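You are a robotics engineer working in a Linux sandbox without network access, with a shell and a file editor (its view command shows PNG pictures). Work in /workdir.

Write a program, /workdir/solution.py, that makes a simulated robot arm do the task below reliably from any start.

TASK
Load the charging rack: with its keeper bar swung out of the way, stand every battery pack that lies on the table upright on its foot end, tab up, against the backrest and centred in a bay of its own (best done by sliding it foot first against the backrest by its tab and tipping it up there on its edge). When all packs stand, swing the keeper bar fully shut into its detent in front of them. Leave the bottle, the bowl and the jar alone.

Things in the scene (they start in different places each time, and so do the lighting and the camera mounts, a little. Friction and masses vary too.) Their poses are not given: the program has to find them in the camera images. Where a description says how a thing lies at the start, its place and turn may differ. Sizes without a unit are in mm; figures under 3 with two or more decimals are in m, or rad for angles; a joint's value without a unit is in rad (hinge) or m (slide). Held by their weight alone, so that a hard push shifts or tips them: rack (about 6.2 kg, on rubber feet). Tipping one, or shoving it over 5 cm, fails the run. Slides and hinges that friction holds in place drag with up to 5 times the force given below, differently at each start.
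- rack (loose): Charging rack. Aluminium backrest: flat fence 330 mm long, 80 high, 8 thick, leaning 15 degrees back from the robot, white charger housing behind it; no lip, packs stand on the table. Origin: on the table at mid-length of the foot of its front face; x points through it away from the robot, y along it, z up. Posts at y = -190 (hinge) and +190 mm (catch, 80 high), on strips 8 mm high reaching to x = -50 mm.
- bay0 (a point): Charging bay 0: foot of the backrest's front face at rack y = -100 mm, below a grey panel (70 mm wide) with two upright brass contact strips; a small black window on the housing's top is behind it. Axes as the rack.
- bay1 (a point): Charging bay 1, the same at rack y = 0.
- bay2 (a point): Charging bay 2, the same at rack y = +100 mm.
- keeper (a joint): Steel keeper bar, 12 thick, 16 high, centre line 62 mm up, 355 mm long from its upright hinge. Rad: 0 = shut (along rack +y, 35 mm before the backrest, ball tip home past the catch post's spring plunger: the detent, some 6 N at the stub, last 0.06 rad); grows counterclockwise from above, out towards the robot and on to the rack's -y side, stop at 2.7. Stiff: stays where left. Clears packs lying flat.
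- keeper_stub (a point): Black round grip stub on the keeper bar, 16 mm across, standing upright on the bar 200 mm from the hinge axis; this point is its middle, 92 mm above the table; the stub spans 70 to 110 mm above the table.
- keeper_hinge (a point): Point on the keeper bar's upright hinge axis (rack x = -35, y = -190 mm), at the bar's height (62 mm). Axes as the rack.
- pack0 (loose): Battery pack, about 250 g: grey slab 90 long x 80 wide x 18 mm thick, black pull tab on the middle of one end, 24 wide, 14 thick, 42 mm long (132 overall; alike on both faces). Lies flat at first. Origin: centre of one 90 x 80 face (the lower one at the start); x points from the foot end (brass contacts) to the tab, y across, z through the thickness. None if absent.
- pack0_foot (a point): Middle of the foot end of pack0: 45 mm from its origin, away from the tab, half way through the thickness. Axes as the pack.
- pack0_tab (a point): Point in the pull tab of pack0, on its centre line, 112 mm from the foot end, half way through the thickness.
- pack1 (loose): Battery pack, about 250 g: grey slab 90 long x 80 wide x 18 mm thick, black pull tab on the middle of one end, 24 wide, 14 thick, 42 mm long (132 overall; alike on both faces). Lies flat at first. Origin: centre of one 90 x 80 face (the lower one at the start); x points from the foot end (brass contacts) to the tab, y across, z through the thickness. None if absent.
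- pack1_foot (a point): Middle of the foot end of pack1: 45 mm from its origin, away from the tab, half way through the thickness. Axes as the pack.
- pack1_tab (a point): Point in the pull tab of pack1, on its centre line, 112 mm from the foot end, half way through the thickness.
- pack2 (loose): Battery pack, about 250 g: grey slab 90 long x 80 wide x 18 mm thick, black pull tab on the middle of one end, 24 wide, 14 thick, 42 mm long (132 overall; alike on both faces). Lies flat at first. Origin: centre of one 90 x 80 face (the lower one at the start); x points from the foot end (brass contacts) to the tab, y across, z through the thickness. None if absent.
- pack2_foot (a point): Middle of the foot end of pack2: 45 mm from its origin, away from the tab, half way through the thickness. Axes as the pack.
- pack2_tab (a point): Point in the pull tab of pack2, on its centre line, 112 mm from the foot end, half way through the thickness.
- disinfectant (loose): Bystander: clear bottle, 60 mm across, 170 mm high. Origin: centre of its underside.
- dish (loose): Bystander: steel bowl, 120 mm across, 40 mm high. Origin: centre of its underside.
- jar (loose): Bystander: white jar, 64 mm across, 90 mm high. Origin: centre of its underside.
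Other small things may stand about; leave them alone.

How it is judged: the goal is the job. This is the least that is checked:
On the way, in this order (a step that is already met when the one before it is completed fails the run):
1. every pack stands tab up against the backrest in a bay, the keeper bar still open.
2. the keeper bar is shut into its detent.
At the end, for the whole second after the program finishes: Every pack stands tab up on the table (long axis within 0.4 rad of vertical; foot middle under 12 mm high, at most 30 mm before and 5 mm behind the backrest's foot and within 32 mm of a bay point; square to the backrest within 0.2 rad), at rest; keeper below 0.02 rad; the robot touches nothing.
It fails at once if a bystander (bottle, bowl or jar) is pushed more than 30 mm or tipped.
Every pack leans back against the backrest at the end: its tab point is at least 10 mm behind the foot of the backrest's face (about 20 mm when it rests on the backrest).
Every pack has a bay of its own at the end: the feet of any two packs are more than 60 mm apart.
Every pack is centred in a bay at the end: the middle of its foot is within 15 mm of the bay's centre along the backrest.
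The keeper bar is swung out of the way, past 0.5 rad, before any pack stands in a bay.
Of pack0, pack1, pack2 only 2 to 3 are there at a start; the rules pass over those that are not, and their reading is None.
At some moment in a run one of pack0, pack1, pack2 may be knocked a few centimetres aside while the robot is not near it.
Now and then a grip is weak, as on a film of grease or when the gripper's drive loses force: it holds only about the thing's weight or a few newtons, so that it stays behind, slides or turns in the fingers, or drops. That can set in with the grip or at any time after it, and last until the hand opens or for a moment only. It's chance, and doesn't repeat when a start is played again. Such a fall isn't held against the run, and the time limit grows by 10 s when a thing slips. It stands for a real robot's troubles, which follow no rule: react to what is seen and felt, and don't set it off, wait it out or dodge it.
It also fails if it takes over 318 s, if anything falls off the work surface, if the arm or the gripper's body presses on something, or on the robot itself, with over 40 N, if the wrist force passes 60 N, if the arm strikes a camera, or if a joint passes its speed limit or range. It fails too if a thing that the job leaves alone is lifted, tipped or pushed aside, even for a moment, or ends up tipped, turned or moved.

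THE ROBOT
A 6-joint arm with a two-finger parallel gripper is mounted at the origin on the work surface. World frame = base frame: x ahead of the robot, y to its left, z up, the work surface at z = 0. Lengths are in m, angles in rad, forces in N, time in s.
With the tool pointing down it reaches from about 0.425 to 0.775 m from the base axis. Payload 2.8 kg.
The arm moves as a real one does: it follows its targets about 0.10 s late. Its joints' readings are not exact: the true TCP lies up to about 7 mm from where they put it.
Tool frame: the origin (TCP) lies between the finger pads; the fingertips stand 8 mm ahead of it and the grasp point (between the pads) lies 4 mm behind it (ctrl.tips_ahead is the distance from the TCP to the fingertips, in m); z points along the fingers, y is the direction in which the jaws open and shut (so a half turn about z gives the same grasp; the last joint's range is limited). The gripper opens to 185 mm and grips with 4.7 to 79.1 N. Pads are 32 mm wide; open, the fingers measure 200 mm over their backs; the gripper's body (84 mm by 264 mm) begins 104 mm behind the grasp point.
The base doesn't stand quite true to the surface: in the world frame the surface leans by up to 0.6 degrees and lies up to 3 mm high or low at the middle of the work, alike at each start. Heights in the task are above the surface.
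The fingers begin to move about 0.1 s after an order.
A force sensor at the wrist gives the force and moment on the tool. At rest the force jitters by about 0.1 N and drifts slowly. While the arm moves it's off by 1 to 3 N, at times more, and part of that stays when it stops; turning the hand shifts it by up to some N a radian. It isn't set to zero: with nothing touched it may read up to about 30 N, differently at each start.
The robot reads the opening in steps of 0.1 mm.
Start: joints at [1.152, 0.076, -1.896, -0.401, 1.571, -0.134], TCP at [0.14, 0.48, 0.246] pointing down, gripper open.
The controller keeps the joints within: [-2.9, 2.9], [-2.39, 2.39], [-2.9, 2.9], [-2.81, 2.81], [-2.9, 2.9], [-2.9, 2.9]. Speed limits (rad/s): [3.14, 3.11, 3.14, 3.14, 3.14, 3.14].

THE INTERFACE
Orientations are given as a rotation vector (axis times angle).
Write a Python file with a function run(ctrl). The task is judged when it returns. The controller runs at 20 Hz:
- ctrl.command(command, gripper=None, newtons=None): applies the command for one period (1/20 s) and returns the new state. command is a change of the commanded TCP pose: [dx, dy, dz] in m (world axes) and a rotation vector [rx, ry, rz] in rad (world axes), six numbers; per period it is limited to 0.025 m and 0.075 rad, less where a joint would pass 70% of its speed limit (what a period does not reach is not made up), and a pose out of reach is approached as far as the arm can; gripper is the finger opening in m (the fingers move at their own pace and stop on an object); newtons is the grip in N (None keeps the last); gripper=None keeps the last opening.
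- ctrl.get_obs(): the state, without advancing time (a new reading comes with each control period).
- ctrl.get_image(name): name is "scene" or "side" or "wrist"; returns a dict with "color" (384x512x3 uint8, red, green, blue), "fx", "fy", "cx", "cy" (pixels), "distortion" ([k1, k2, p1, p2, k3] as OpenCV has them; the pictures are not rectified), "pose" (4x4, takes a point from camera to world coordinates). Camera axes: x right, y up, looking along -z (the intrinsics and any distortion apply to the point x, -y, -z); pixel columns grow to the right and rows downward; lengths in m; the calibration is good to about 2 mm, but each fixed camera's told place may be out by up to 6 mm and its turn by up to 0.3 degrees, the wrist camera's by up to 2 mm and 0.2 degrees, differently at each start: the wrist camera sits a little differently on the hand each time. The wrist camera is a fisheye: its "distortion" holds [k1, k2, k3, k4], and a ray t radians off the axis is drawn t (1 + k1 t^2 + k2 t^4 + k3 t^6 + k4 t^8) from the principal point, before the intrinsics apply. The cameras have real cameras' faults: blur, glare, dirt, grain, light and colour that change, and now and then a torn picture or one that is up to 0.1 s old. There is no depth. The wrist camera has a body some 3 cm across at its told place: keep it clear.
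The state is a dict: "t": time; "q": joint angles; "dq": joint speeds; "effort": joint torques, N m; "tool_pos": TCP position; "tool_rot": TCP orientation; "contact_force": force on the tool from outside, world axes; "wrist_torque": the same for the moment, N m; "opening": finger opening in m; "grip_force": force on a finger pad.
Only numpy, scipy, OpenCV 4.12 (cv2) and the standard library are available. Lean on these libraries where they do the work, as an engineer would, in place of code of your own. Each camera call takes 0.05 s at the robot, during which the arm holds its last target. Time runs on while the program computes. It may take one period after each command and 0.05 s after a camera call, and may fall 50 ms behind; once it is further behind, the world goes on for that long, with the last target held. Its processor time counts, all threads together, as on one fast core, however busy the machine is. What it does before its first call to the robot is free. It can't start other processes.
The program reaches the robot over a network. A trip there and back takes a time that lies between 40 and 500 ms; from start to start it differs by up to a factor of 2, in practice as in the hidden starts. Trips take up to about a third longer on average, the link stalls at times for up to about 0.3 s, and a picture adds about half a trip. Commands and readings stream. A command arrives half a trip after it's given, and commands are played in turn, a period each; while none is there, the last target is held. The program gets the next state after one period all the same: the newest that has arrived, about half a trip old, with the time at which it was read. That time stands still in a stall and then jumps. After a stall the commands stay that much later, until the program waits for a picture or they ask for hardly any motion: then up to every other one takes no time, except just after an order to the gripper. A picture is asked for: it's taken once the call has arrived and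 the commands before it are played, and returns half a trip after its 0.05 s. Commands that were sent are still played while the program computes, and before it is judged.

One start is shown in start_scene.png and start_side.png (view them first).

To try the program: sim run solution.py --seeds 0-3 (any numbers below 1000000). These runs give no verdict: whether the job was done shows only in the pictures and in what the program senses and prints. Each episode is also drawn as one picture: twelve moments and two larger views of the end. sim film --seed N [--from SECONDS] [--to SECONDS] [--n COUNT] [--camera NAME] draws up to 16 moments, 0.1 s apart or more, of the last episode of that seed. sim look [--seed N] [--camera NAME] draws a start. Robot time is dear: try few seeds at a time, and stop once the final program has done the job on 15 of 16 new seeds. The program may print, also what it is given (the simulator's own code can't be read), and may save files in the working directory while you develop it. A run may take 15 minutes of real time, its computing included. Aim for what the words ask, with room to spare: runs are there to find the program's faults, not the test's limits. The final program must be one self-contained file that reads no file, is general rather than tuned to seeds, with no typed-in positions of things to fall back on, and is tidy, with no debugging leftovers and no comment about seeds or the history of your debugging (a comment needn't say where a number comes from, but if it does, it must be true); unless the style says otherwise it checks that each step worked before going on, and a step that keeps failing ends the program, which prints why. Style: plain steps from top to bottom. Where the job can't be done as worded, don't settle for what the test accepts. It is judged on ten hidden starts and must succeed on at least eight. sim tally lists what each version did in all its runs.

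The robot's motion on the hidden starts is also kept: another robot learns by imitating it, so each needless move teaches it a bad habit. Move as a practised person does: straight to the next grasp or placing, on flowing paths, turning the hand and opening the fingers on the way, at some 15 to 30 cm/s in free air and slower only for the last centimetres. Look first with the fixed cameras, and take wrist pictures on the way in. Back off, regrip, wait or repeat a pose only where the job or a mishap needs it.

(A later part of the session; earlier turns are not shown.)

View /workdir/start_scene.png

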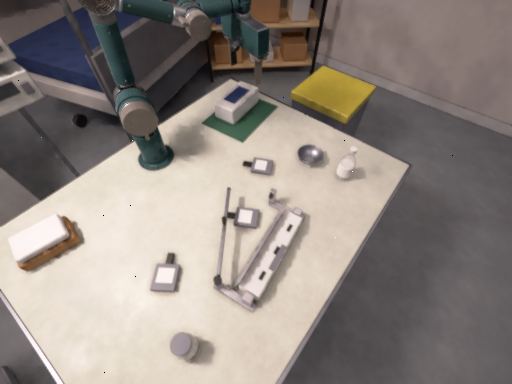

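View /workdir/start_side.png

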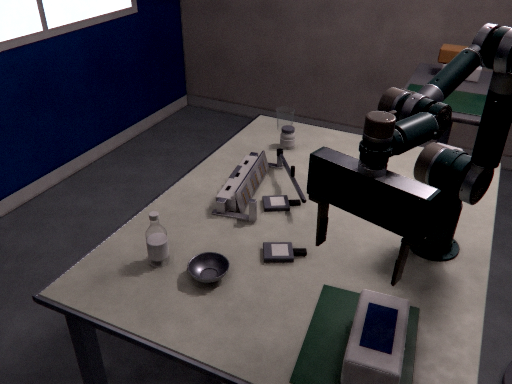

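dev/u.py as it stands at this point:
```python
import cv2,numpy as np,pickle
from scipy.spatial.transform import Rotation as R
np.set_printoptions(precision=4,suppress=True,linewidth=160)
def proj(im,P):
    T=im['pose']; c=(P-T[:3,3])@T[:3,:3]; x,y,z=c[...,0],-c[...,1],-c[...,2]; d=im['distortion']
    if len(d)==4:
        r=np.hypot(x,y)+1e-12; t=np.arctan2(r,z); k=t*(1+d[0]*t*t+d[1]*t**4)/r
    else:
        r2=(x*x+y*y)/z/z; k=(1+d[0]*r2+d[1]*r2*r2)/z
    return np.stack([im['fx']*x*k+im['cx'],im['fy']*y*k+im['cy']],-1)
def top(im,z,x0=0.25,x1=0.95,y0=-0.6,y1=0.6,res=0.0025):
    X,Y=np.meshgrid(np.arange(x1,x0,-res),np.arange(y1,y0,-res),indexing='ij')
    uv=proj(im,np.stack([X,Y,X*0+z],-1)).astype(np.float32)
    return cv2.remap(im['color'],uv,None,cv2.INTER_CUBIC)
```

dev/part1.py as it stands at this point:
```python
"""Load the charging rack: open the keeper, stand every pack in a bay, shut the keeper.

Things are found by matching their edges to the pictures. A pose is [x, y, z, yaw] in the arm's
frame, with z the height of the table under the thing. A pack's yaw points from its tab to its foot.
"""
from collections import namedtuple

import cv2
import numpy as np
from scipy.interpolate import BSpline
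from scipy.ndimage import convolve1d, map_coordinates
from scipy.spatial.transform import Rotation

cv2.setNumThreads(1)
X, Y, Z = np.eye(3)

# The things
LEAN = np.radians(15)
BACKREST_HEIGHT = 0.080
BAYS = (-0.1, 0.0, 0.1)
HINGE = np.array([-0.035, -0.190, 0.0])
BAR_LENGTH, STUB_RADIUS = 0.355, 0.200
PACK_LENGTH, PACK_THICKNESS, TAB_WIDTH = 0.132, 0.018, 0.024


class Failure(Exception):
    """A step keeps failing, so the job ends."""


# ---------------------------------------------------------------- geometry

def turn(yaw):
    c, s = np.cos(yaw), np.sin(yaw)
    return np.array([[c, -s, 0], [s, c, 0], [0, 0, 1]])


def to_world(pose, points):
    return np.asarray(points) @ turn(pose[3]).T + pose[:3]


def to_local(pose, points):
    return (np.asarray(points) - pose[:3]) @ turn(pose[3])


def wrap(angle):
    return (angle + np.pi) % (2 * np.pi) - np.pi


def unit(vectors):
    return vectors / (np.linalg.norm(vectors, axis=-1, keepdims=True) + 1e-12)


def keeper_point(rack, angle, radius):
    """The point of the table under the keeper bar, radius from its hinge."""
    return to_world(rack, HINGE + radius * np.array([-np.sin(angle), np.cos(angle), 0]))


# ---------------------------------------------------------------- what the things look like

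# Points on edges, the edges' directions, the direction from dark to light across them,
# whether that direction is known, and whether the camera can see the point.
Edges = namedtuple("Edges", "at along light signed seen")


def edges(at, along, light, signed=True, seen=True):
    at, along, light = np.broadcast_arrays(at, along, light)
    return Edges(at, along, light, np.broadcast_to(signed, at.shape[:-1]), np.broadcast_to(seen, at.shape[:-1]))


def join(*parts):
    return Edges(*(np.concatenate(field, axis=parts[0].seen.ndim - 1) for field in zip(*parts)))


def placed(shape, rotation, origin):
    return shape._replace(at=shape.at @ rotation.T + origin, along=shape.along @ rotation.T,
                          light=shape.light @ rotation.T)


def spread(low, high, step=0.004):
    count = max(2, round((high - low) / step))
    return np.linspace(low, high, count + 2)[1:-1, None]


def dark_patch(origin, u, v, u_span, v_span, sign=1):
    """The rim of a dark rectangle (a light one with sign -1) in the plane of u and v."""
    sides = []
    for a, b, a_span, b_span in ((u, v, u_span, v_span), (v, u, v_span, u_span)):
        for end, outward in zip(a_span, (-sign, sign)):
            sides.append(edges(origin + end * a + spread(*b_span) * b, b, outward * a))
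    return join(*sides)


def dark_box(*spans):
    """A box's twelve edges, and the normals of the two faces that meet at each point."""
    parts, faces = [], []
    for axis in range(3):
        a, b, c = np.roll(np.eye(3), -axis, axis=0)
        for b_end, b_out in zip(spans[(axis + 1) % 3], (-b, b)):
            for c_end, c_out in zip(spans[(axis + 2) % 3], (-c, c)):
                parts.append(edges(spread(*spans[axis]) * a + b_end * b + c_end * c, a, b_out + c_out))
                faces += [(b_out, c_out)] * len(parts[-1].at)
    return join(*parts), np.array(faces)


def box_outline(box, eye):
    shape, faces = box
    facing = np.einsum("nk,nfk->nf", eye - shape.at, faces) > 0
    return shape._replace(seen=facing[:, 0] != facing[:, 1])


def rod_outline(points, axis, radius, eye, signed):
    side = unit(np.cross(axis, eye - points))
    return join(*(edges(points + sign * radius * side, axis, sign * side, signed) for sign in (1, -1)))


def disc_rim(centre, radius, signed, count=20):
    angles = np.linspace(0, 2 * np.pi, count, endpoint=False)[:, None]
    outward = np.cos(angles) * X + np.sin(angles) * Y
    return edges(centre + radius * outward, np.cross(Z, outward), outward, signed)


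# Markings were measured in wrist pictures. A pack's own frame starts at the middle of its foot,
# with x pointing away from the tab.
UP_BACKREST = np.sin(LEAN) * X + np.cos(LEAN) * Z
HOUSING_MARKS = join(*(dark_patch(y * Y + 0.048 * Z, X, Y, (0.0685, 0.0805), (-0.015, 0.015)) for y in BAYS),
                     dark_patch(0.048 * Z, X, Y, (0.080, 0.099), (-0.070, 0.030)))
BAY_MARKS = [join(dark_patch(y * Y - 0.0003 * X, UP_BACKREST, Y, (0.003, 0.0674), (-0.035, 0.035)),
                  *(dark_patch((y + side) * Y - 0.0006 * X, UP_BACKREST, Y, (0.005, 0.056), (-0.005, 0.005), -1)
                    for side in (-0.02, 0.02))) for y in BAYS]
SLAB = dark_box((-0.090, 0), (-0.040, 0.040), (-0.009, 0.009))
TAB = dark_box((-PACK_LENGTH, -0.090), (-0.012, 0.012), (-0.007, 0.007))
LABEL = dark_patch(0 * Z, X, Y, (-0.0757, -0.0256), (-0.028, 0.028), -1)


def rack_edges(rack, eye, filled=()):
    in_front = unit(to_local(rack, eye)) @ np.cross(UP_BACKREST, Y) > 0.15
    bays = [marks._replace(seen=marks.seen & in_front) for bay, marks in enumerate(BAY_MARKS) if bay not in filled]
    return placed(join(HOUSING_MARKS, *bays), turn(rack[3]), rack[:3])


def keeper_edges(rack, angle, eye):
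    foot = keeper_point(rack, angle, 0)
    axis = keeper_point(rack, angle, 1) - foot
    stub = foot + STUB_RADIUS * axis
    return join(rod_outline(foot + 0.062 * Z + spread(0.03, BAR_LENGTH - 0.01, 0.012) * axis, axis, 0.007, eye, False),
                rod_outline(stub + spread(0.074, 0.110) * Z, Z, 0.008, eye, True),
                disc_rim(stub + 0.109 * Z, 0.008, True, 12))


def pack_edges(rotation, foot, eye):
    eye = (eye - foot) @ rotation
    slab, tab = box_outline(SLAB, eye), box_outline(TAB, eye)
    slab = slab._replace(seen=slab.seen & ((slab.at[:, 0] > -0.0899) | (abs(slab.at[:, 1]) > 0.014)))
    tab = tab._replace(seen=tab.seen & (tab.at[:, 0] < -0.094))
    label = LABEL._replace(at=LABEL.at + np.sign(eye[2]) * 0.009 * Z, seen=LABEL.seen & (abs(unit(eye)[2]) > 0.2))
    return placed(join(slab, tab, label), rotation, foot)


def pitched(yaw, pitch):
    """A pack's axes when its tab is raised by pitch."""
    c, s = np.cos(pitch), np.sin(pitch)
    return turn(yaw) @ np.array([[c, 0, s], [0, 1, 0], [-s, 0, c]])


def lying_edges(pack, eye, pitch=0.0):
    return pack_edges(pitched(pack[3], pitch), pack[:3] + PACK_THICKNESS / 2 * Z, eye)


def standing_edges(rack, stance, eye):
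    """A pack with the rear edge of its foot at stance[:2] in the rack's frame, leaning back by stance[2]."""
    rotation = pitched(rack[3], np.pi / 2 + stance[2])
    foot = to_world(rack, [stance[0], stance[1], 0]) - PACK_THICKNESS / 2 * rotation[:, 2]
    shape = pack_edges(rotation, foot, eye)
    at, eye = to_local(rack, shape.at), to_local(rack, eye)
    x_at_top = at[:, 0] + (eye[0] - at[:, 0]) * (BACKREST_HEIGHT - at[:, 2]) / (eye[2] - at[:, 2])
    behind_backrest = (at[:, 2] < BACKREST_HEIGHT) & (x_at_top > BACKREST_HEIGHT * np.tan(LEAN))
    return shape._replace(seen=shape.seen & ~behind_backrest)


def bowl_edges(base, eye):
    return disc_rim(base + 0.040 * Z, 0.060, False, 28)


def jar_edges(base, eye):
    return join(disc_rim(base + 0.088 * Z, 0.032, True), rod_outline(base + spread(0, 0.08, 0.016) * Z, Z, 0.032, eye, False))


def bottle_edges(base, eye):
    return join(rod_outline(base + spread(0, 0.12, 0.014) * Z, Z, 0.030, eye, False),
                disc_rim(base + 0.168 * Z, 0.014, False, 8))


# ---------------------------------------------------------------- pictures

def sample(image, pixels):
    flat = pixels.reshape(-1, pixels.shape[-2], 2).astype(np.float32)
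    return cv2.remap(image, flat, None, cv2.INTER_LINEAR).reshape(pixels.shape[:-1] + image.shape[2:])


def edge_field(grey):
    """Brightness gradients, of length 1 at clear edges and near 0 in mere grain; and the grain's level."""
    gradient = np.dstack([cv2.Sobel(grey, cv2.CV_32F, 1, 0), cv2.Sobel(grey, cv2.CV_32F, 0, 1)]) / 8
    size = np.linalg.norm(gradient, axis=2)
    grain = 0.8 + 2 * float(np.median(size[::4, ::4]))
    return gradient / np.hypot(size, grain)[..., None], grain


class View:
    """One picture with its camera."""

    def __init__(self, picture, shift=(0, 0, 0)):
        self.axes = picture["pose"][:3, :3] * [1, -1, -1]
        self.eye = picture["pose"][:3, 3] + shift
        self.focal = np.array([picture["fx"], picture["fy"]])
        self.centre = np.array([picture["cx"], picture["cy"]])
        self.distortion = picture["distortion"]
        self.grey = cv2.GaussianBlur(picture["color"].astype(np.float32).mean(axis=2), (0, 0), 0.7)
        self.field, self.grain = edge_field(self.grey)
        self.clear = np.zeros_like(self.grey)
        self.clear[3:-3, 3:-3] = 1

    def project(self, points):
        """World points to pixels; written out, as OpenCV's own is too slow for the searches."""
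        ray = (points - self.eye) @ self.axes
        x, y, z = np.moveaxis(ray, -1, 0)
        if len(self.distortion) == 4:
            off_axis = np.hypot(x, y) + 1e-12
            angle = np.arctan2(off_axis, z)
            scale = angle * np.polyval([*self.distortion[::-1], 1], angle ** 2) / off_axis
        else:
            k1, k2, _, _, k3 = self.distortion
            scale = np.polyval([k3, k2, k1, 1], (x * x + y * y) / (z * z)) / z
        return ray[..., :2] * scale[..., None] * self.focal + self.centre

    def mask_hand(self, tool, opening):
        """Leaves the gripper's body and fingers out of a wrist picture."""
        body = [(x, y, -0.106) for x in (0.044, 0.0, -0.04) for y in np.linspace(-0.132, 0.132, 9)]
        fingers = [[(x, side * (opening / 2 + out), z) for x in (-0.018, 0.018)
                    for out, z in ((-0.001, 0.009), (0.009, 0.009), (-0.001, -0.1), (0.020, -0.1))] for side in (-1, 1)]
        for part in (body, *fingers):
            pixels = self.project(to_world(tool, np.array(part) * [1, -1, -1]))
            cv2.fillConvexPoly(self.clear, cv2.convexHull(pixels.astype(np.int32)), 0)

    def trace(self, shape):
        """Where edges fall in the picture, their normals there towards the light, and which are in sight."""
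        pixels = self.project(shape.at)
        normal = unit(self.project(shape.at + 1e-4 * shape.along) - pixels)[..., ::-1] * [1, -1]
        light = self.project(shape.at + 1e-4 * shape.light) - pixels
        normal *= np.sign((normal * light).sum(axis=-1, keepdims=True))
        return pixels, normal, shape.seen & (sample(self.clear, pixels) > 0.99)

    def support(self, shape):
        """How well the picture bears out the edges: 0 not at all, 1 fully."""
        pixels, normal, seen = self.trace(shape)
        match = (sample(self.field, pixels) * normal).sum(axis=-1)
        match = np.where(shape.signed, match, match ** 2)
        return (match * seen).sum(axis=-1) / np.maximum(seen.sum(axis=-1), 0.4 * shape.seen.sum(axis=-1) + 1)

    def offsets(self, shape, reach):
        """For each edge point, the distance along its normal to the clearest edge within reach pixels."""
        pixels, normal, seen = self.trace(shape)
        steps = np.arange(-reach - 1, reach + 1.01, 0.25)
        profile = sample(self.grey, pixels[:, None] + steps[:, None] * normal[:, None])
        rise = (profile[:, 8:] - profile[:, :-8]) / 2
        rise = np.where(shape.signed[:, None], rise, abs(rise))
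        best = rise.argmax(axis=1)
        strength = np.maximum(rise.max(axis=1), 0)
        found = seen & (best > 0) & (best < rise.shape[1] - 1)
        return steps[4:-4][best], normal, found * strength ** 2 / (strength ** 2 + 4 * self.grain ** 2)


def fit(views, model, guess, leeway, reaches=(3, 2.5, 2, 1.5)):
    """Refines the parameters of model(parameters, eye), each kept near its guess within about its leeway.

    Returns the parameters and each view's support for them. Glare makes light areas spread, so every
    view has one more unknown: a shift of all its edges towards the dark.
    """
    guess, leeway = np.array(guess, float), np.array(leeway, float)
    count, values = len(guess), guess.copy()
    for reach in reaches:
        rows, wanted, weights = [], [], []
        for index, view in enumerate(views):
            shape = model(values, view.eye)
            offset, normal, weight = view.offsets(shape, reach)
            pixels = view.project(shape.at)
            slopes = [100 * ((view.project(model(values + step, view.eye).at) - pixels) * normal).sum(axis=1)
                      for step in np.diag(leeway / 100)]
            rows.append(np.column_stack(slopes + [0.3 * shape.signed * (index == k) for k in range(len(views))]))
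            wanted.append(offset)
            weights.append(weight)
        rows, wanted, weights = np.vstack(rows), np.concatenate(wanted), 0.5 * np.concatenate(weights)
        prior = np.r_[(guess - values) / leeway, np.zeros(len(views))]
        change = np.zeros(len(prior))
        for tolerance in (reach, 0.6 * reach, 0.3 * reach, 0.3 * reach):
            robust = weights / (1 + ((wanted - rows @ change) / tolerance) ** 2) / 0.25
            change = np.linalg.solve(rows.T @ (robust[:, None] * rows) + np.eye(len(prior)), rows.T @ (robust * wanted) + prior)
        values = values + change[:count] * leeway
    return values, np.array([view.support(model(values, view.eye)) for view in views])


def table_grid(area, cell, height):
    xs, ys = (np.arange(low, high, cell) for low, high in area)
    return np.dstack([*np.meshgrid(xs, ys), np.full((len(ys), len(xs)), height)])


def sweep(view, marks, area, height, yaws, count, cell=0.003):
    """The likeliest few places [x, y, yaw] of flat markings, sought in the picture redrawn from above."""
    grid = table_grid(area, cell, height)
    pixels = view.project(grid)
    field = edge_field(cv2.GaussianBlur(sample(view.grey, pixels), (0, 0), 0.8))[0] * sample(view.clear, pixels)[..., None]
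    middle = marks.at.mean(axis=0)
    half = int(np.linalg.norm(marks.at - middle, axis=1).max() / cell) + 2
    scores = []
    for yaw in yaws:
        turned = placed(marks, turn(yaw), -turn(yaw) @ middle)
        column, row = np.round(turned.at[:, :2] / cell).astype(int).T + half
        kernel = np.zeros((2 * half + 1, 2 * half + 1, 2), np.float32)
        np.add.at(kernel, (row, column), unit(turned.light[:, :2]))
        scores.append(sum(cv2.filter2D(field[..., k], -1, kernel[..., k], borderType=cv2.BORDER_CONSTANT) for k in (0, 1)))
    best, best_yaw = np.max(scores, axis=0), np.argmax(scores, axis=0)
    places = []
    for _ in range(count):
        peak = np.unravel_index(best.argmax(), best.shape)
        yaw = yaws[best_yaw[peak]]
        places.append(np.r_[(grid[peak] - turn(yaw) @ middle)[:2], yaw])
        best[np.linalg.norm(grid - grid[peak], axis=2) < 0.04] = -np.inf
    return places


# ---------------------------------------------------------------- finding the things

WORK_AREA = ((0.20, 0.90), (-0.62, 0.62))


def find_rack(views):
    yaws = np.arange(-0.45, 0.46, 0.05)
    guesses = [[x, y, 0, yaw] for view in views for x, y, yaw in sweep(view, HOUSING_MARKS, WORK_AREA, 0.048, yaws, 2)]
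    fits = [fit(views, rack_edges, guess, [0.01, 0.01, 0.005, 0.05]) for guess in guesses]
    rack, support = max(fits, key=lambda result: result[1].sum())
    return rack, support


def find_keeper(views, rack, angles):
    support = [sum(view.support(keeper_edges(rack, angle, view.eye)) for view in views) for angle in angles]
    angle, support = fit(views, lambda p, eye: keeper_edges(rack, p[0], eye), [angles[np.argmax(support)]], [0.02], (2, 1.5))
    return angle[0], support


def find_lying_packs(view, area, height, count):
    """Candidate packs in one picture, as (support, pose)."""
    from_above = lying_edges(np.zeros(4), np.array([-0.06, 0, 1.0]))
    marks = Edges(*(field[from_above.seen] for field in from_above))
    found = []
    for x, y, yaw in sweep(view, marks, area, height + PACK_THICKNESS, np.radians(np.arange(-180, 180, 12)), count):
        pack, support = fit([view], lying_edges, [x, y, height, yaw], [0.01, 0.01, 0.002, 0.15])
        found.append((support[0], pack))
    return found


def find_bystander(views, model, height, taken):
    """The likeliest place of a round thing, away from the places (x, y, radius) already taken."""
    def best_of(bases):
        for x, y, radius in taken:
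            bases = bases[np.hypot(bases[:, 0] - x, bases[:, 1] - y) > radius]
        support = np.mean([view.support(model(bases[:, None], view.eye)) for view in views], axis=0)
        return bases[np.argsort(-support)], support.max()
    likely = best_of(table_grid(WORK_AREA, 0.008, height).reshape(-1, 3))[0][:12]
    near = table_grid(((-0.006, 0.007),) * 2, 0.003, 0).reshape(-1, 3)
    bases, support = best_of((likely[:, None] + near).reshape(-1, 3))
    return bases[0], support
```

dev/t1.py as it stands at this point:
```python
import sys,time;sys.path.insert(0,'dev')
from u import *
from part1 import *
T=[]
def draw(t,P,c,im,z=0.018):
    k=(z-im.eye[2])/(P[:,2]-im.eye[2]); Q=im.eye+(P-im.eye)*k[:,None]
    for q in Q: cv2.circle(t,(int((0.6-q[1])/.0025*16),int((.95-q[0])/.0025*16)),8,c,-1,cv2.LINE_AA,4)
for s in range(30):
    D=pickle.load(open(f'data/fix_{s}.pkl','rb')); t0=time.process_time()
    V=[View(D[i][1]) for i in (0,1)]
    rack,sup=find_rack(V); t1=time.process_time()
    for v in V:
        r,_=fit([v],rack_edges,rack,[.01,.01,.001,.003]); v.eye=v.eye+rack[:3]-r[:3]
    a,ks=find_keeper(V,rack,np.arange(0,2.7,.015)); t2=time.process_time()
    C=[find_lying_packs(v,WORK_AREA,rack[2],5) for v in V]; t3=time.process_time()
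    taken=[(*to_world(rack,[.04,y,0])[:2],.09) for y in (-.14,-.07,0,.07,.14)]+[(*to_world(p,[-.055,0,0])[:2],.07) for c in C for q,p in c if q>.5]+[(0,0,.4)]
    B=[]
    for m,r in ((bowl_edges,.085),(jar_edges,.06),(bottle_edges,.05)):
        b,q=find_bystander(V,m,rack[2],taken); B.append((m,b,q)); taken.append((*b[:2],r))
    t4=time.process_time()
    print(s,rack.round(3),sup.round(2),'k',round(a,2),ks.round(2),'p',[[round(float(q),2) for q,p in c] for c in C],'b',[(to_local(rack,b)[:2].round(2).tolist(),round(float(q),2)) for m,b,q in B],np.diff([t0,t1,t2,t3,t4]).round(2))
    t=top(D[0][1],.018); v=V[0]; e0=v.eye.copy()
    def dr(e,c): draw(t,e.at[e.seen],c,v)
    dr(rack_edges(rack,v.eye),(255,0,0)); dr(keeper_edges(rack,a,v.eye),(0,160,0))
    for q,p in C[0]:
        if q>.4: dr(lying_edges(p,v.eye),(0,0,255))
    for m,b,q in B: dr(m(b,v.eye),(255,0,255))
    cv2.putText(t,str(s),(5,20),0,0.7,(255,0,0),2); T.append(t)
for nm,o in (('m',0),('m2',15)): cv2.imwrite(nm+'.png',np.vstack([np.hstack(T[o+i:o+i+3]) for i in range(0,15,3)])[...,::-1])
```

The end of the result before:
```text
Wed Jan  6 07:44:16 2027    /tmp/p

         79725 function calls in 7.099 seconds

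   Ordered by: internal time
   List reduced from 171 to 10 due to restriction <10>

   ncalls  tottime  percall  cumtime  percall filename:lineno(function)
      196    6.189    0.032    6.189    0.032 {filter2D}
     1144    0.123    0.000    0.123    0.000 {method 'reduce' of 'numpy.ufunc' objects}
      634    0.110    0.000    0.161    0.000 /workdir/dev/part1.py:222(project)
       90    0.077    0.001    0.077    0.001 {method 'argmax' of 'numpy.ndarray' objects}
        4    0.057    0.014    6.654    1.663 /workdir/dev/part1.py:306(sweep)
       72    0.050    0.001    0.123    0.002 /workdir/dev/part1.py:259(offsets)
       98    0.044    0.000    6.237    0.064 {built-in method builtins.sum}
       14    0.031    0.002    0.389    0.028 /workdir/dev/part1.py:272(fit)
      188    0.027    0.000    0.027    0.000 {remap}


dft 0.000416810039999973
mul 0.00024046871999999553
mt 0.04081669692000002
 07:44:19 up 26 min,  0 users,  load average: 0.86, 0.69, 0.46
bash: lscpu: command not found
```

```bash
cd /workdir; python3 - <<'E'
s=open('dev/part1.py').read()
i=s.index("def sweep("); 
s=s[:i]+'''@lru_cache(maxsize=None)
def stencil_spectra(name, rows, columns):
    """Fourier transforms of a flat pattern's edge normals, one pair for each of its yaws."""
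    marks, yaws = PATTERNS[name]
    spectra = []
    for yaw in yaws:
        turned = placed(marks, turn(yaw), -turn(yaw) @ marks.at.mean(axis=0))
        column, row = np.round(turned.at[:, :2] / CELL).astype(int).T
        stencil = np.zeros((rows, columns, 2), np.float32)
        np.add.at(stencil, (row, column), turned.light[:, :2] / len(row))
        spectra.append([cv2.dft(part) for part in cv2.split(cv2.GaussianBlur(stencil, (1, 1), 0))])
    return spectra


def sweep(views, name, area, height, count, slack=1):
    """The likeliest places [x, y, yaw] of a flat pattern, sought in the pictures redrawn from above.

    The views may disagree by slack cells."""
    marks, yaws = PATTERNS[name]
    grid = table_grid(area, CELL, height)
    size = [cv2.getOptimalDFTSize(side + 16) for side in grid.shape[:2]]
    scores = np.zeros((len(yaws), *grid.shape[:2]), np.float32)
    for view in views:
        pixels = view.project(grid)
        field = np.zeros((*size, 2), np.float32)
        field[:len(grid), :len(grid[0])] = edge_field(sample(view.grey, pixels))[0] * sample(view.clear, pixels)[..., None]
        picture = [cv2.dft(part) for part in cv2.split(field)]
        for score, stencil in zip(scores, stencil_spectra(name, *size)):
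            product = sum(cv2.mulSpectrums(a, b, 0, conjB=True) for a, b in zip(picture, stencil))
            match = cv2.idft(product, flags=cv2.DFT_SCALE | cv2.DFT_REAL_OUTPUT)[:len(grid), :len(grid[0])]
            score += cv2.dilate(match, np.ones((slack, slack)))
    best, places = scores.max(axis=0), []
    for _ in range(count):
        row, column = np.unravel_index(best.argmax(), best.shape)
        yaw = yaws[scores[:, row, column].argmax()]
        places.append(np.r_[(grid[row, column] - turn(yaw) @ marks.at.mean(axis=0))[:2], yaw])
        cv2.circle(best, (int(column), int(row)), round(0.04 / CELL), -1, cv2.FILLED)
    return places


# ---------------------------------------------------------------- finding the things

WORK_AREA = ((0.20, 0.90), (-0.66, 0.66))


def find_rack(views):
    """The rack's pose as each view has it, and the views' supports."""
    def refine(view, x, y, yaw):
        near = ((x + 0.03, x + 0.13), (y - 0.05, y + 0.05))
        shifts = table_grid(((-0.012, 0.013),) * 2, 0.004, 0).reshape(-1, 1, 3)
        shape = rack_edges(np.array([x, y, 0, yaw]), view.eye)
        dx, dy, _ = shifts[view.support(shape._replace(at=shape.at + shifts)).argmax(), 0]
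        rack, support = fit([view], rack_edges, [x + dx, y + dy, 0, yaw], [0.01, 0.01, 0.001, 0.05], (2, 1.5, 1.5))
        return rack, support[0]
    fits = [[refine(view, *place) for view in views] for place in sweep(views, "rack", WORK_AREA, 0.048, 3, slack=5)]
    return zip(*max(fits, key=lambda pair: sum(support for _, support in pair)))


def find_keeper(views, rack, angles):
    support = [sum(view.support(keeper_edges(rack, angle, view.eye)) for view in views) for angle in angles]
    angle, support = fit(views, lambda p, eye: keeper_edges(rack, p[0], eye), [angles[np.argmax(support)]], [0.02], (2, 1.5))
    return angle[0], support


def find_lying_packs(view, area, height, count):
    """Candidate packs in one picture, as (support, pose)."""
    found = []
    for x, y, yaw in sweep([view], "pack", area, height + PACK_THICKNESS, count):
        pack, support = fit([view], lying_edges, [x, y, height, yaw], [0.01, 0.01, 0.002, 0.15])
        found.append((support[0], pack))
    return found
'''+s[s.index("\n\ndef find_bystander"):]
s=s.replace("from collections import namedtuple\n","from collections import namedtuple\nfrom functools import lru_cache\n")
s=s.replace("# ---------------------------------------------------------------- pictures",'''def seen_from_above(shape):
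    shape = Edges(*(field[shape.seen] for field in shape))
    return shape._replace(light=unit(shape.light * [1, 1, 0]))


CELL = 0.003
PATTERNS = {"rack": (HOUSING_MARKS._replace(light=HOUSING_MARKS.light * [1, 2.5, 0]), np.arange(-0.5, 0.51, 0.04)),
            "pack": (seen_from_above(lying_edges(np.zeros(4), Z - 0.06 * X)), np.radians(np.arange(-180, 180, 10)))}


# ---------------------------------------------------------------- pictures''')
s=s.replace("cv2.split(cv2.GaussianBlur(stencil, (1, 1), 0))","cv2.split(stencil)").replace("        near = ((x + 0.03, x + 0.13), (y - 0.05, y + 0.05))\n","")
s=s.replace("0.060, False, 28","0.060, True, 28")
open('dev/part1.py','w').write(s)
s=open('dev/t1.py').read()
s=s.replace('''rack,sup=find_rack(V); t1=time.process_time()
    for v in V:
        r,_=fit([v],rack_edges,rack,[.01,.01,.001,.003]); v.eye=v.eye+rack[:3]-r[:3]''','''rs,sup=find_rack(V); t1=time.process_time(); sup=np.array(sup); rack=np.average(rs,0,sup**4); print('    ',(rs[0]-rs[1]).round(3))
    for v,r in zip(V,rs): v.eye=v.eye+rack[:3]-r[:3]''').replace("if q>.5]","if q>.78]").replace("if q>.4:","if q>.62:")
open('dev/t1.py','w').write(s)
E
OMP_NUM_THREADS=1 python3 dev/t1.py
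```

View /workdir/m.png

```text
     [ 0.008 -0.014 -0.    -0.004]
0 [ 0.675  0.048  0.    -0.148] [0.65 0.39] k 0.43 [0.55 0.78] p [[0.74, 0.44, 0.5, 0.29, 0.52], [0.94, 0.67, 0.82, 0.51, 0.4]] b [([-0.19, 0.4], 0.64), ([-0.13, 0.28], 0.54), ([-0.06, 0.3], 0.66)] [0.77 0.45 0.61 2.44]
     [ 0.005 -0.003 -0.     0.005]
1 [ 0.669 -0.03   0.     0.133] [0.58 0.31] k 0.34 [0.6  0.89] p [[0.96, 0.94, 0.47, 0.44, 0.36], [0.62, 0.49, 0.47, 0.45, 0.34]] b [([-0.04, 0.57], 0.77), ([-0.03, -0.34], 0.7), ([0.05, 0.4], 0.6)] [0.42 0.51 0.44 1.84]
     [-0.007 -0.001 -0.001  0.   ]
2 [ 0.67  -0.076  0.    -0.123] [0.81 0.64] k 0.52 [0.73 0.9 ] p [[0.9, 0.81, 0.83, 0.47, 0.47], [0.9, 0.92, 0.41, 0.46, 0.33]] b [([-0.22, 0.59], 0.67), ([0.03, -0.31], 0.59), ([-0.04, 0.5], 0.77)] [0.5  0.49 0.5  1.81]
     [-0.004  0.009 -0.     0.001]
3 [0.698 0.027 0.    0.027] [0.82 0.5 ] k 0.81 [0.91 0.72] p [[0.74, 0.88, 0.61, 0.47, 0.53], [0.91, 0.49, 0.46, 0.37, 0.37]] b [([-0.19, 0.51], 0.7), ([-0.01, -0.47], 0.66), ([-0.06, 0.39], 0.63)] [0.53 0.49 0.5  1.93]
     [ 0.001 -0.008 -0.    -0.008]
4 [ 0.654 -0.035 -0.    -0.125] [0.83 0.43] k 0.31 [0.79 0.75] p [[0.93, 0.87, 0.9, 0.58, 0.64], [0.93, 0.57, 0.43, 0.41, 0.42]] b [([-0.23, 0.49], 0.91), ([0.13, -0.36], 0.67), ([-0.06, -0.0], 0.53)] [0.55 0.51 0.49 1.78]
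     [ 0.002 -0.009 -0.    -0.002]
5 [ 0.64   0.091  0.    -0.062] [0.51 0.45] k 0.79 [0.82 0.74] p [[0.93, 0.83, 0.85, 0.33, 0.57], [0.92, 0.74, 0.55, 0.32, 0.47]] b [([-0.18, 0.43], 0.71), ([0.11, -0.45], 0.61), ([0.03, 0.3], 0.45)] [0.39 0.48 0.46 1.84]
     [ 0.001  0.008 -0.     0.011]
6 [ 0.7   -0.077  0.    -0.033] [0.63 0.31] k 0.95 [0.59 0.44] p [[0.95, 0.92, 0.61, 0.48, 0.53], [0.91, 0.5, 0.46, 0.33, 0.3]] b [([-0.14, 0.55], 0.78), ([-0.0, -0.36], 0.62), ([-0.01, 0.53], 0.53)] [0.49 0.51 0.44 2.11]
     [-0.005 -0.003  0.    -0.007]
7 [ 0.699 -0.078  0.    -0.084] [0.84 0.66] k 0.74 [0.93 0.76] p [[0.85, 0.88, 0.92, 0.51, 0.48], [0.6, 0.91, 0.38, 0.41, 0.44]] b [([-0.24, 0.54], 0.7), ([0.01, -0.32], 0.63), ([-0.06, 0.5], 0.6)] [0.43 0.39 0.5  1.63]
     [ 0.008  0.005 -0.    -0.005]
8 [ 0.674  0.04  -0.     0.086] [0.48 0.36] k 0.72 [0.94 0.68] p [[0.92, 0.87, 0.63, 0.63, 0.41], [0.39, 0.9, 0.51, 0.4, 0.46]] b [([-0.15, 0.4], 0.62), ([-0.04, -0.41], 0.68), ([-0.09, -0.1], 0.53)] [0.52 0.53 0.46 1.81]
     [ 0.007 -0.015  0.    -0.059]
9 [ 0.605 -0.14  -0.     0.422] [0.4  0.54] k 0.72 [0.52 0.32] p [[0.9, 0.86, 0.54, 0.33, 0.42], [0.94, 0.86, 0.52, 0.47, 0.38]] b [([0.2, 0.63], 0.72), ([0.28, 0.42], 0.52), ([0.28, 0.49], 0.64)] [0.36 0.44 0.36 1.75]
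     [ 0.012 -0.014 -0.    -0.009]
10 [ 0.699 -0.019  0.    -0.11 ] [0.59 0.3 ] k 0.27 [0.61 0.72] p [[0.82, 0.89, 0.7, 0.6, 0.38], [0.92, 0.86, 0.4, 0.49, 0.38]] b [([-0.23, 0.45], 0.64), ([0.06, -0.41], 0.56), ([-0.07, 0.38], 0.61)] [0.47 0.46 0.33 1.31]
     [-0.012 -0.004 -0.    -0.002]
11 [ 0.619 -0.119 -0.    -0.138] [0.82 0.45] k 0.62 [0.49 0.4 ] p [[0.95, 0.91, 0.82, 0.49, 0.43], [0.93, 0.92, 0.55, 0.52, 0.31]] b [([-0.23, 0.55], 0.78), ([0.14, -0.26], 0.7), ([-0.18, -0.03], 0.53)] [0.33 0.46 0.53 1.84]
     [-0.003 -0.003 -0.    -0.005]
12 [ 0.7   -0.027 -0.    -0.096] [0.83 0.63] k 0.39 [0.83 0.73] p [[0.86, 0.86, 0.93, 0.52, 0.4], [0.84, 0.6, 0.45, 0.48, 0.31]] b [([-0.15, 0.38], 0.54), ([0.01, -0.37], 0.67), ([-0.07, 0.47], 0.69)] [0.52 0.48 0.35 1.78]
     [ 0.004 -0.002 -0.    -0.009]
13 [ 0.691  0.06   0.    -0.071] [0.47 0.57] k 0.62 [0.71 0.75] p [[0.96, 0.85, 0.88, 0.48, 0.53], [0.92, 0.56, 0.86, 0.43, 0.45]] b [([-0.21, 0.42], 0.57), ([0.01, -0.43], 0.69), ([-0.06, 0.34], 0.68)] [0.5  0.44 0.32 1.73]
     [-0.007  0.005  0.    -0.001]
14 [0.688 0.046 0.    0.111] [0.82 0.6 ] k 1.07 [0.91 0.69] p [[0.94, 0.96, 0.92, 0.44, 0.63], [0.92, 0.93, 0.3, 0.26, 0.52]] b [([-0.1, 0.43], 0.68), ([-0.07, -0.42], 0.74), ([0.05, 0.36], 0.6)] [0.52 0.56 0.46 1.8 ]
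     [ 0.009 -0.01  -0.    -0.006]
15 [ 0.695 -0.018  0.    -0.139] [0.84 0.63] k 1.04 [0.72 0.51] p [[0.94, 0.94, 0.56, 0.47, 0.49], [0.9, 0.4, 0.42, 0.4, 0.72]] b [([-0.19, 0.55], 0.52), ([0.07, -0.35], 0.79), ([-0.12, 0.45], 0.68)] [0.47 0.43 0.53 1.93]
     [-0.003  0.009 -0.     0.007]
16 [ 0.699 -0.004  0.    -0.049] [0.6  0.59] k 0.52 [0.8  0.82] p [[0.94, 0.9, 0.56, 0.69, 0.46], [0.69, 0.35, 0.39, 0.39, 0.36]] b [([-0.17, 0.45], 0.63), ([0.01, -0.41], 0.61), ([-0.03, 0.41], 0.71)] [0.53 0.54 0.52 1.71]
     [-0.002  0.009 -0.    -0.007]
17 [ 0.653 -0.01   0.    -0.037] [0.6  0.43] k 0.16 [0.71 0.73] p [[0.96, 0.91, 0.7, 0.41, 0.39], [0.93, 0.9, 0.52, 0.41, 0.45]] b [([-0.18, 0.47], 0.77), ([0.04, -0.38], 0.72), ([-0.02, 0.41], 0.7)] [0.42 0.45 0.27 1.52]
     [ 0.01  -0.016 -0.001 -0.006]
18 [ 0.671  0.07   0.    -0.131] [0.73 0.42] k 0.75 [0.77 0.84] p [[0.92, 0.86, 0.63, 0.46, 0.36], [0.66, 0.55, 0.39, 0.43, 0.23]] b [([-0.21, 0.44], 0.9), ([0.1, -0.43], 0.65), ([-0.01, 0.29], 0.66)] [0.48 0.54 0.45 1.82]
     [-0.009 -0.006 -0.001 -0.006]
19 [ 0.687  0.025  0.    -0.128] [0.81 0.63] k 0.76 [0.91 0.83] p [[0.95, 0.96, 0.92, 0.56, 0.43], [0.9, 0.92, 0.46, 0.44, 0.37]] b [([-0.2, 0.49], 0.61), ([0.1, -0.42], 0.68), ([-0.08, 0.38], 0.68)] [0.52 0.47 0.5  1.43]
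     [-0.007  0.001 -0.    -0.009]
20 [ 0.676 -0.04  -0.     0.004] [0.77 0.41] k 0.46 [0.83 0.82] p [[0.94, 0.91, 0.89, 0.59, 0.6], [0.92, 0.49, 0.46, 0.34, 0.51]] b [([-0.13, 0.52], 0.66), ([-0.0, -0.31], 0.76), ([-0.11, 0.01], 0.65)] [0.33 0.31 0.29 1.5 ]
     [ 0.01  -0.006  0.    -0.005]
21 [ 0.649  0.076 -0.    -0.122] [0.82 0.74] k 1.06 [0.93 0.48] p [[0.86, 0.92, 0.52, 0.7, 0.41], [0.91, 0.39, 0.31, 0.39, 0.35]] b [([-0.19, 0.39], 0.72), ([-0.03, 0.25], 0.56), ([-0.06, 0.32], 0.64)] [0.51 0.46 0.5  1.87]
     [ 0.001 -0.003  0.    -0.002]
22 [ 0.694 -0.017 -0.     0.045] [0.84 0.62] k 0.5 [0.79 0.73] p [[0.83, 0.88, 0.65, 0.48, 0.5], [0.92, 0.7, 0.39, 0.4, 0.41]] b [([-0.14, 0.53], 0.73), ([0.01, -0.36], 0.64), ([0.04, 0.41], 0.69)] [0.48 0.41 0.5  1.85]
     [-0.002 -0.003  0.    -0.013]
23 [ 0.651 -0.082 -0.    -0.116] [0.84 0.55] k 0.74 [0.8  0.33] p [[0.95, 0.96, 0.53, 0.57, 0.65], [0.73, 0.41, 0.37, 0.45, 0.28]] b [([-0.18, 0.54], 0.54), ([0.04, -0.27], 0.69), ([-0.04, 0.5], 0.72)] [0.53 0.52 0.52 1.92]
     [-0.007  0.01  -0.    -0.003]
24 [ 0.611 -0.077 -0.     0.001] [0.73 0.42] k 0.5 [0.72 0.75] p [[0.87, 0.93, 0.91, 0.49, 0.49], [0.91, 0.41, 0.94, 0.44, 0.49]] b [([-0.07, 0.53], 0.57), ([0.09, -0.3], 0.58), ([0.06, 0.46], 0.71)] [0.46 0.52 0.49 1.81]
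     [ 0.003 -0.005  0.    -0.004]
25 [ 0.659 -0.071 -0.    -0.044] [0.83 0.58] k 0.41 [0.75 0.6 ] p [[0.89, 0.87, 0.92, 0.51, 0.42], [0.86, 0.9, 0.41, 0.3, 0.26]] b [([-0.09, 0.56], 0.58), ([0.02, -0.34], 0.7), ([0.01, 0.44], 0.65)] [0.6  0.55 0.49 1.96]
     [-0.002 -0.002 -0.     0.001]
26 [ 0.643  0.018 -0.     0.066] [0.65 0.28] k 0.46 [0.52 0.76] p [[0.95, 0.91, 0.82, 0.61, 0.7], [0.95, 0.61, 0.55, 0.53, 0.39]] b [([-0.09, 0.5], 0.94), ([0.04, -0.39], 0.71), ([-0.05, -0.11], 0.58)] [0.54 0.54 0.51 1.81]
     [ 0.01   0.001 -0.    -0.   ]
27 [ 0.685  0.008 -0.    -0.053] [0.83 0.58] k 0.89 [0.91 0.63] p [[0.87, 0.9, 0.88, 0.43, 0.34], [0.9, 0.91, 0.4, 0.45, 0.38]] b [([-0.25, 0.51], 0.51), ([0.04, -0.36], 0.68), ([-0.16, -0.11], 0.61)] [0.48 0.56 0.52 1.87]
     [ 0.003  0.001  0.    -0.001]
28 [ 0.667 -0.019 -0.    -0.142] [0.84 0.49] k 0.16 [0.81 0.49] p [[0.95, 0.87, 0.91, 0.55, 0.52], [0.38, 0.39, 0.62, 0.42, 0.4]] b [([-0.23, 0.51], 0.52), ([0.11, -0.31], 0.77), ([-0.09, 0.38], 0.75)] [0.51 0.47 0.43 1.67]
     [ 0.02  -0.02  -0.    -0.004]
29 [ 0.676 -0.002 -0.    -0.071] [0.82 0.57] k 1.05 [0.85 0.3 ] p [[0.88, 0.86, 0.51, 0.52, 0.47], [0.82, 0.68, 0.31, 0.37, 0.34]] b [([-0.16, 0.48], 0.68), ([0.05, -0.41], 0.56), ([0.02, 0.4], 0.69)] [0.5  0.5  0.36 1.38]
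```

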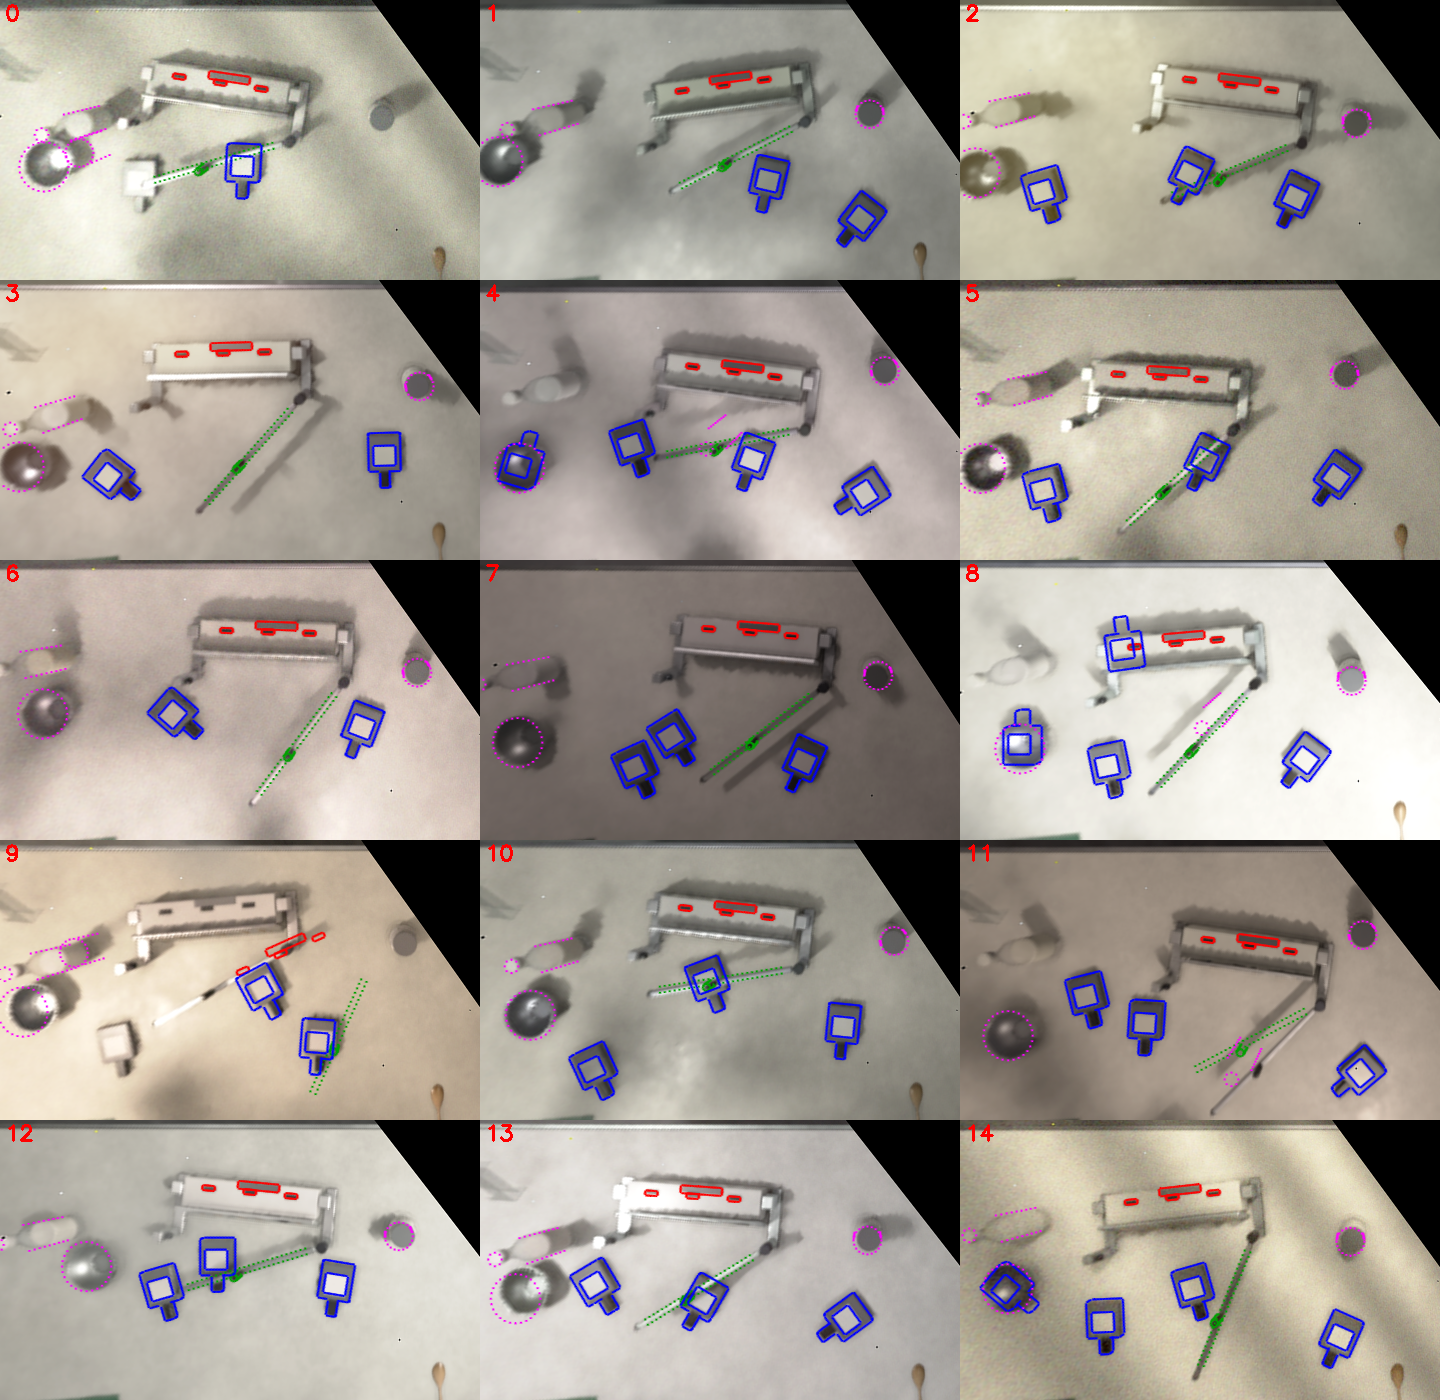

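```bash
cd /workdir; cat > dev/t2.py <<'E'
import sys,time;sys.path.insert(0,'dev')
from u import *
from part1 import *
for s in (9,8,5,13):
    D=pickle.load(open(f'data/fix_{s}.pkl','rb')); V=[View(D[i][1]) for i in (0,1)]
    print([v.grain for v in V]); print(np.array(sweep(V,"rack",WORK_AREA,.048,6,5))); print(np.array(sweep(V[:1],"rack",WORK_AREA,.048,3)));print(np.array(sweep(V[1:],"rack",WORK_AREA,.048,3)))
I=[]
for s in (9,8,5,13):
    D=pickle.load(open(f'data/fix_{s}.pkl','rb')); I.append(np.hstack([top(D[i][1],.048,.55,.85,-.3,.3,.001) for i in (0,1)]))
cv2.imwrite('m.png',np.vstack(I)[...,::-1])
E
python3 dev/t2.py
cat dev/part1.py > dev/probe6.py; cat >> dev/probe6.py <<'E'
import time
def run(ctrl):
    V=[View(ctrl.get_image(n)) for n in ('scene','side')]
    for k in range(2):
        t=ctrl.command(np.zeros(6))['t']; c=time.process_time(); find_bystander(V,bowl_edges,0,[]); find_rack(V); c=time.process_time()-c
        for i in range(3): o=ctrl.command(np.zeros(6))
        print(c,o['t']-t-.15)
E
sim run dev/probe6.py --seeds 3
```

View /workdir/m.png

```text
[2.532413649559021, 2.574332761764526]
[[ 0.7058  0.0703  0.1   ]
 [ 0.4889  0.0508  0.34  ]
 [ 0.6076 -0.1476  0.42  ]
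 [ 0.6471  0.1734 -0.06  ]
 [ 0.5708 -0.0758  0.5   ]
 [ 0.5166  0.0086  0.38  ]]
[[ 0.7118  0.0613  0.1   ]
 [ 0.7238  0.142   0.14  ]
 [ 0.7392 -0.0101  0.02  ]]
[[ 0.7058  0.0823  0.1   ]
 [ 0.6076 -0.1416  0.42  ]
 [ 0.2242  0.198   0.3   ]]
[2.1568272590637205, 2.3977535247802733]
[[ 0.6698  0.0343  0.1   ]
 [ 0.6256 -0.0128 -0.02  ]
 [ 0.6102  0.1265  0.22  ]
 [ 0.5999  0.1888  0.34  ]
 [ 0.6167  0.0062  0.26  ]
 [ 0.6137  0.0482  0.26  ]]
[[ 0.6758  0.0403  0.1   ]
 [ 0.6231 -0.0036 -0.06  ]
 [ 0.7092 -0.0401  0.02  ]]
[[ 0.6698  0.0343  0.1   ]
 [ 0.2207  0.1772  0.26  ]
 [ 0.5892 -0.3865  0.22  ]]
[3.918464469909668, 2.552429723739624]
[[ 0.6351  0.0894 -0.06  ]
 [ 0.5866  0.1702 -0.02  ]
 [ 0.5652 -0.0281  0.02  ]
 [ 0.5266 -0.1566  0.42  ]
 [ 0.4508 -0.0248  0.5   ]
 [ 0.5686  0.1042 -0.02  ]]
[[ 0.6411  0.0864 -0.06  ]
 [ 0.6635  0.0118 -0.14  ]
 [ 0.5799  0.1066  0.06  ]]
[[ 0.6411  0.0954 -0.06  ]
 [ 0.2072 -0.3868 -0.34  ]
 [ 0.1962 -0.3581  0.02  ]]
[2.450506258010864, 2.4779806613922117]
[[ 0.6861  0.0534 -0.06  ]
 [ 0.4796 -0.0547  0.46  ]
 [ 0.5576 -0.1777  0.46  ]
 [ 0.6308  0.166   0.14  ]
 [ 0.6204 -0.0449 -0.22  ]
 [ 0.6218  0.055   0.14  ]]
[[ 0.6921  0.0564 -0.06  ]
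 [ 0.7137 -0.0304 -0.1   ]
 [ 0.7074 -0.0599 -0.22  ]]
[[ 0.6891  0.0594 -0.06  ]
 [ 0.4898 -0.0608  0.5   ]
 [ 0.3856  0.4704  0.42  ]]
seed 3: ran (2.95 s, 0.79 s of it while the program computed)
  peaks (forces smoothed over 0.04 s; joint_speed as a share of its limit): {'wrist_N': 0.15, 'joint_speed': 0.0}
  printed:
    1.7503660120000002 0.45829999999999993
    1.352664282 0.32500000000000007
seed 3 drawn, picture: /workdir/pics/film_36_3.png
1 run
```

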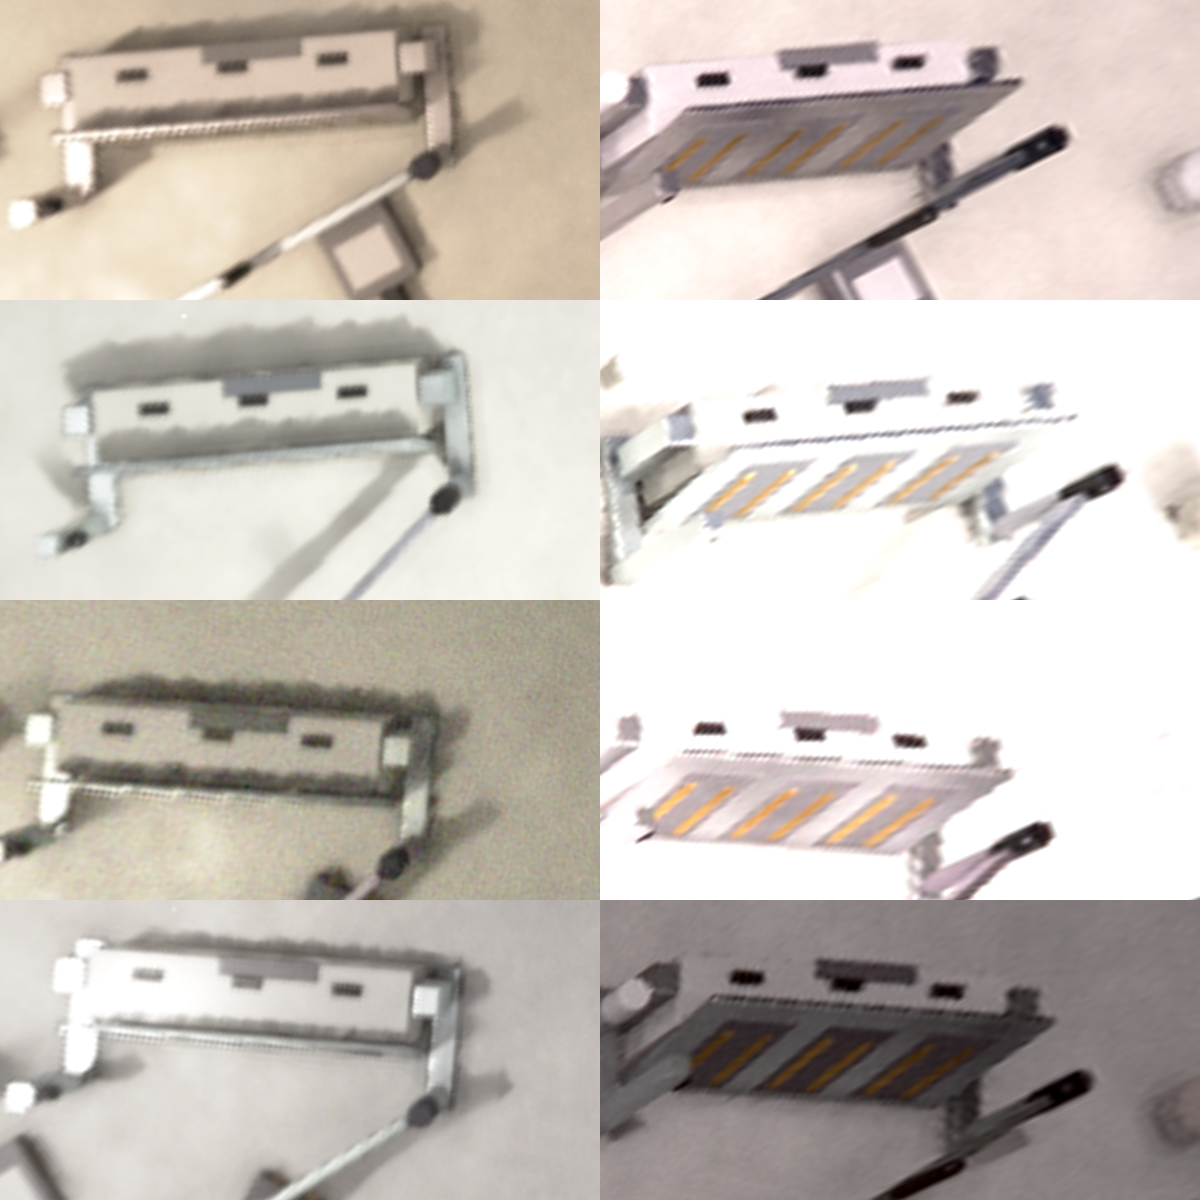

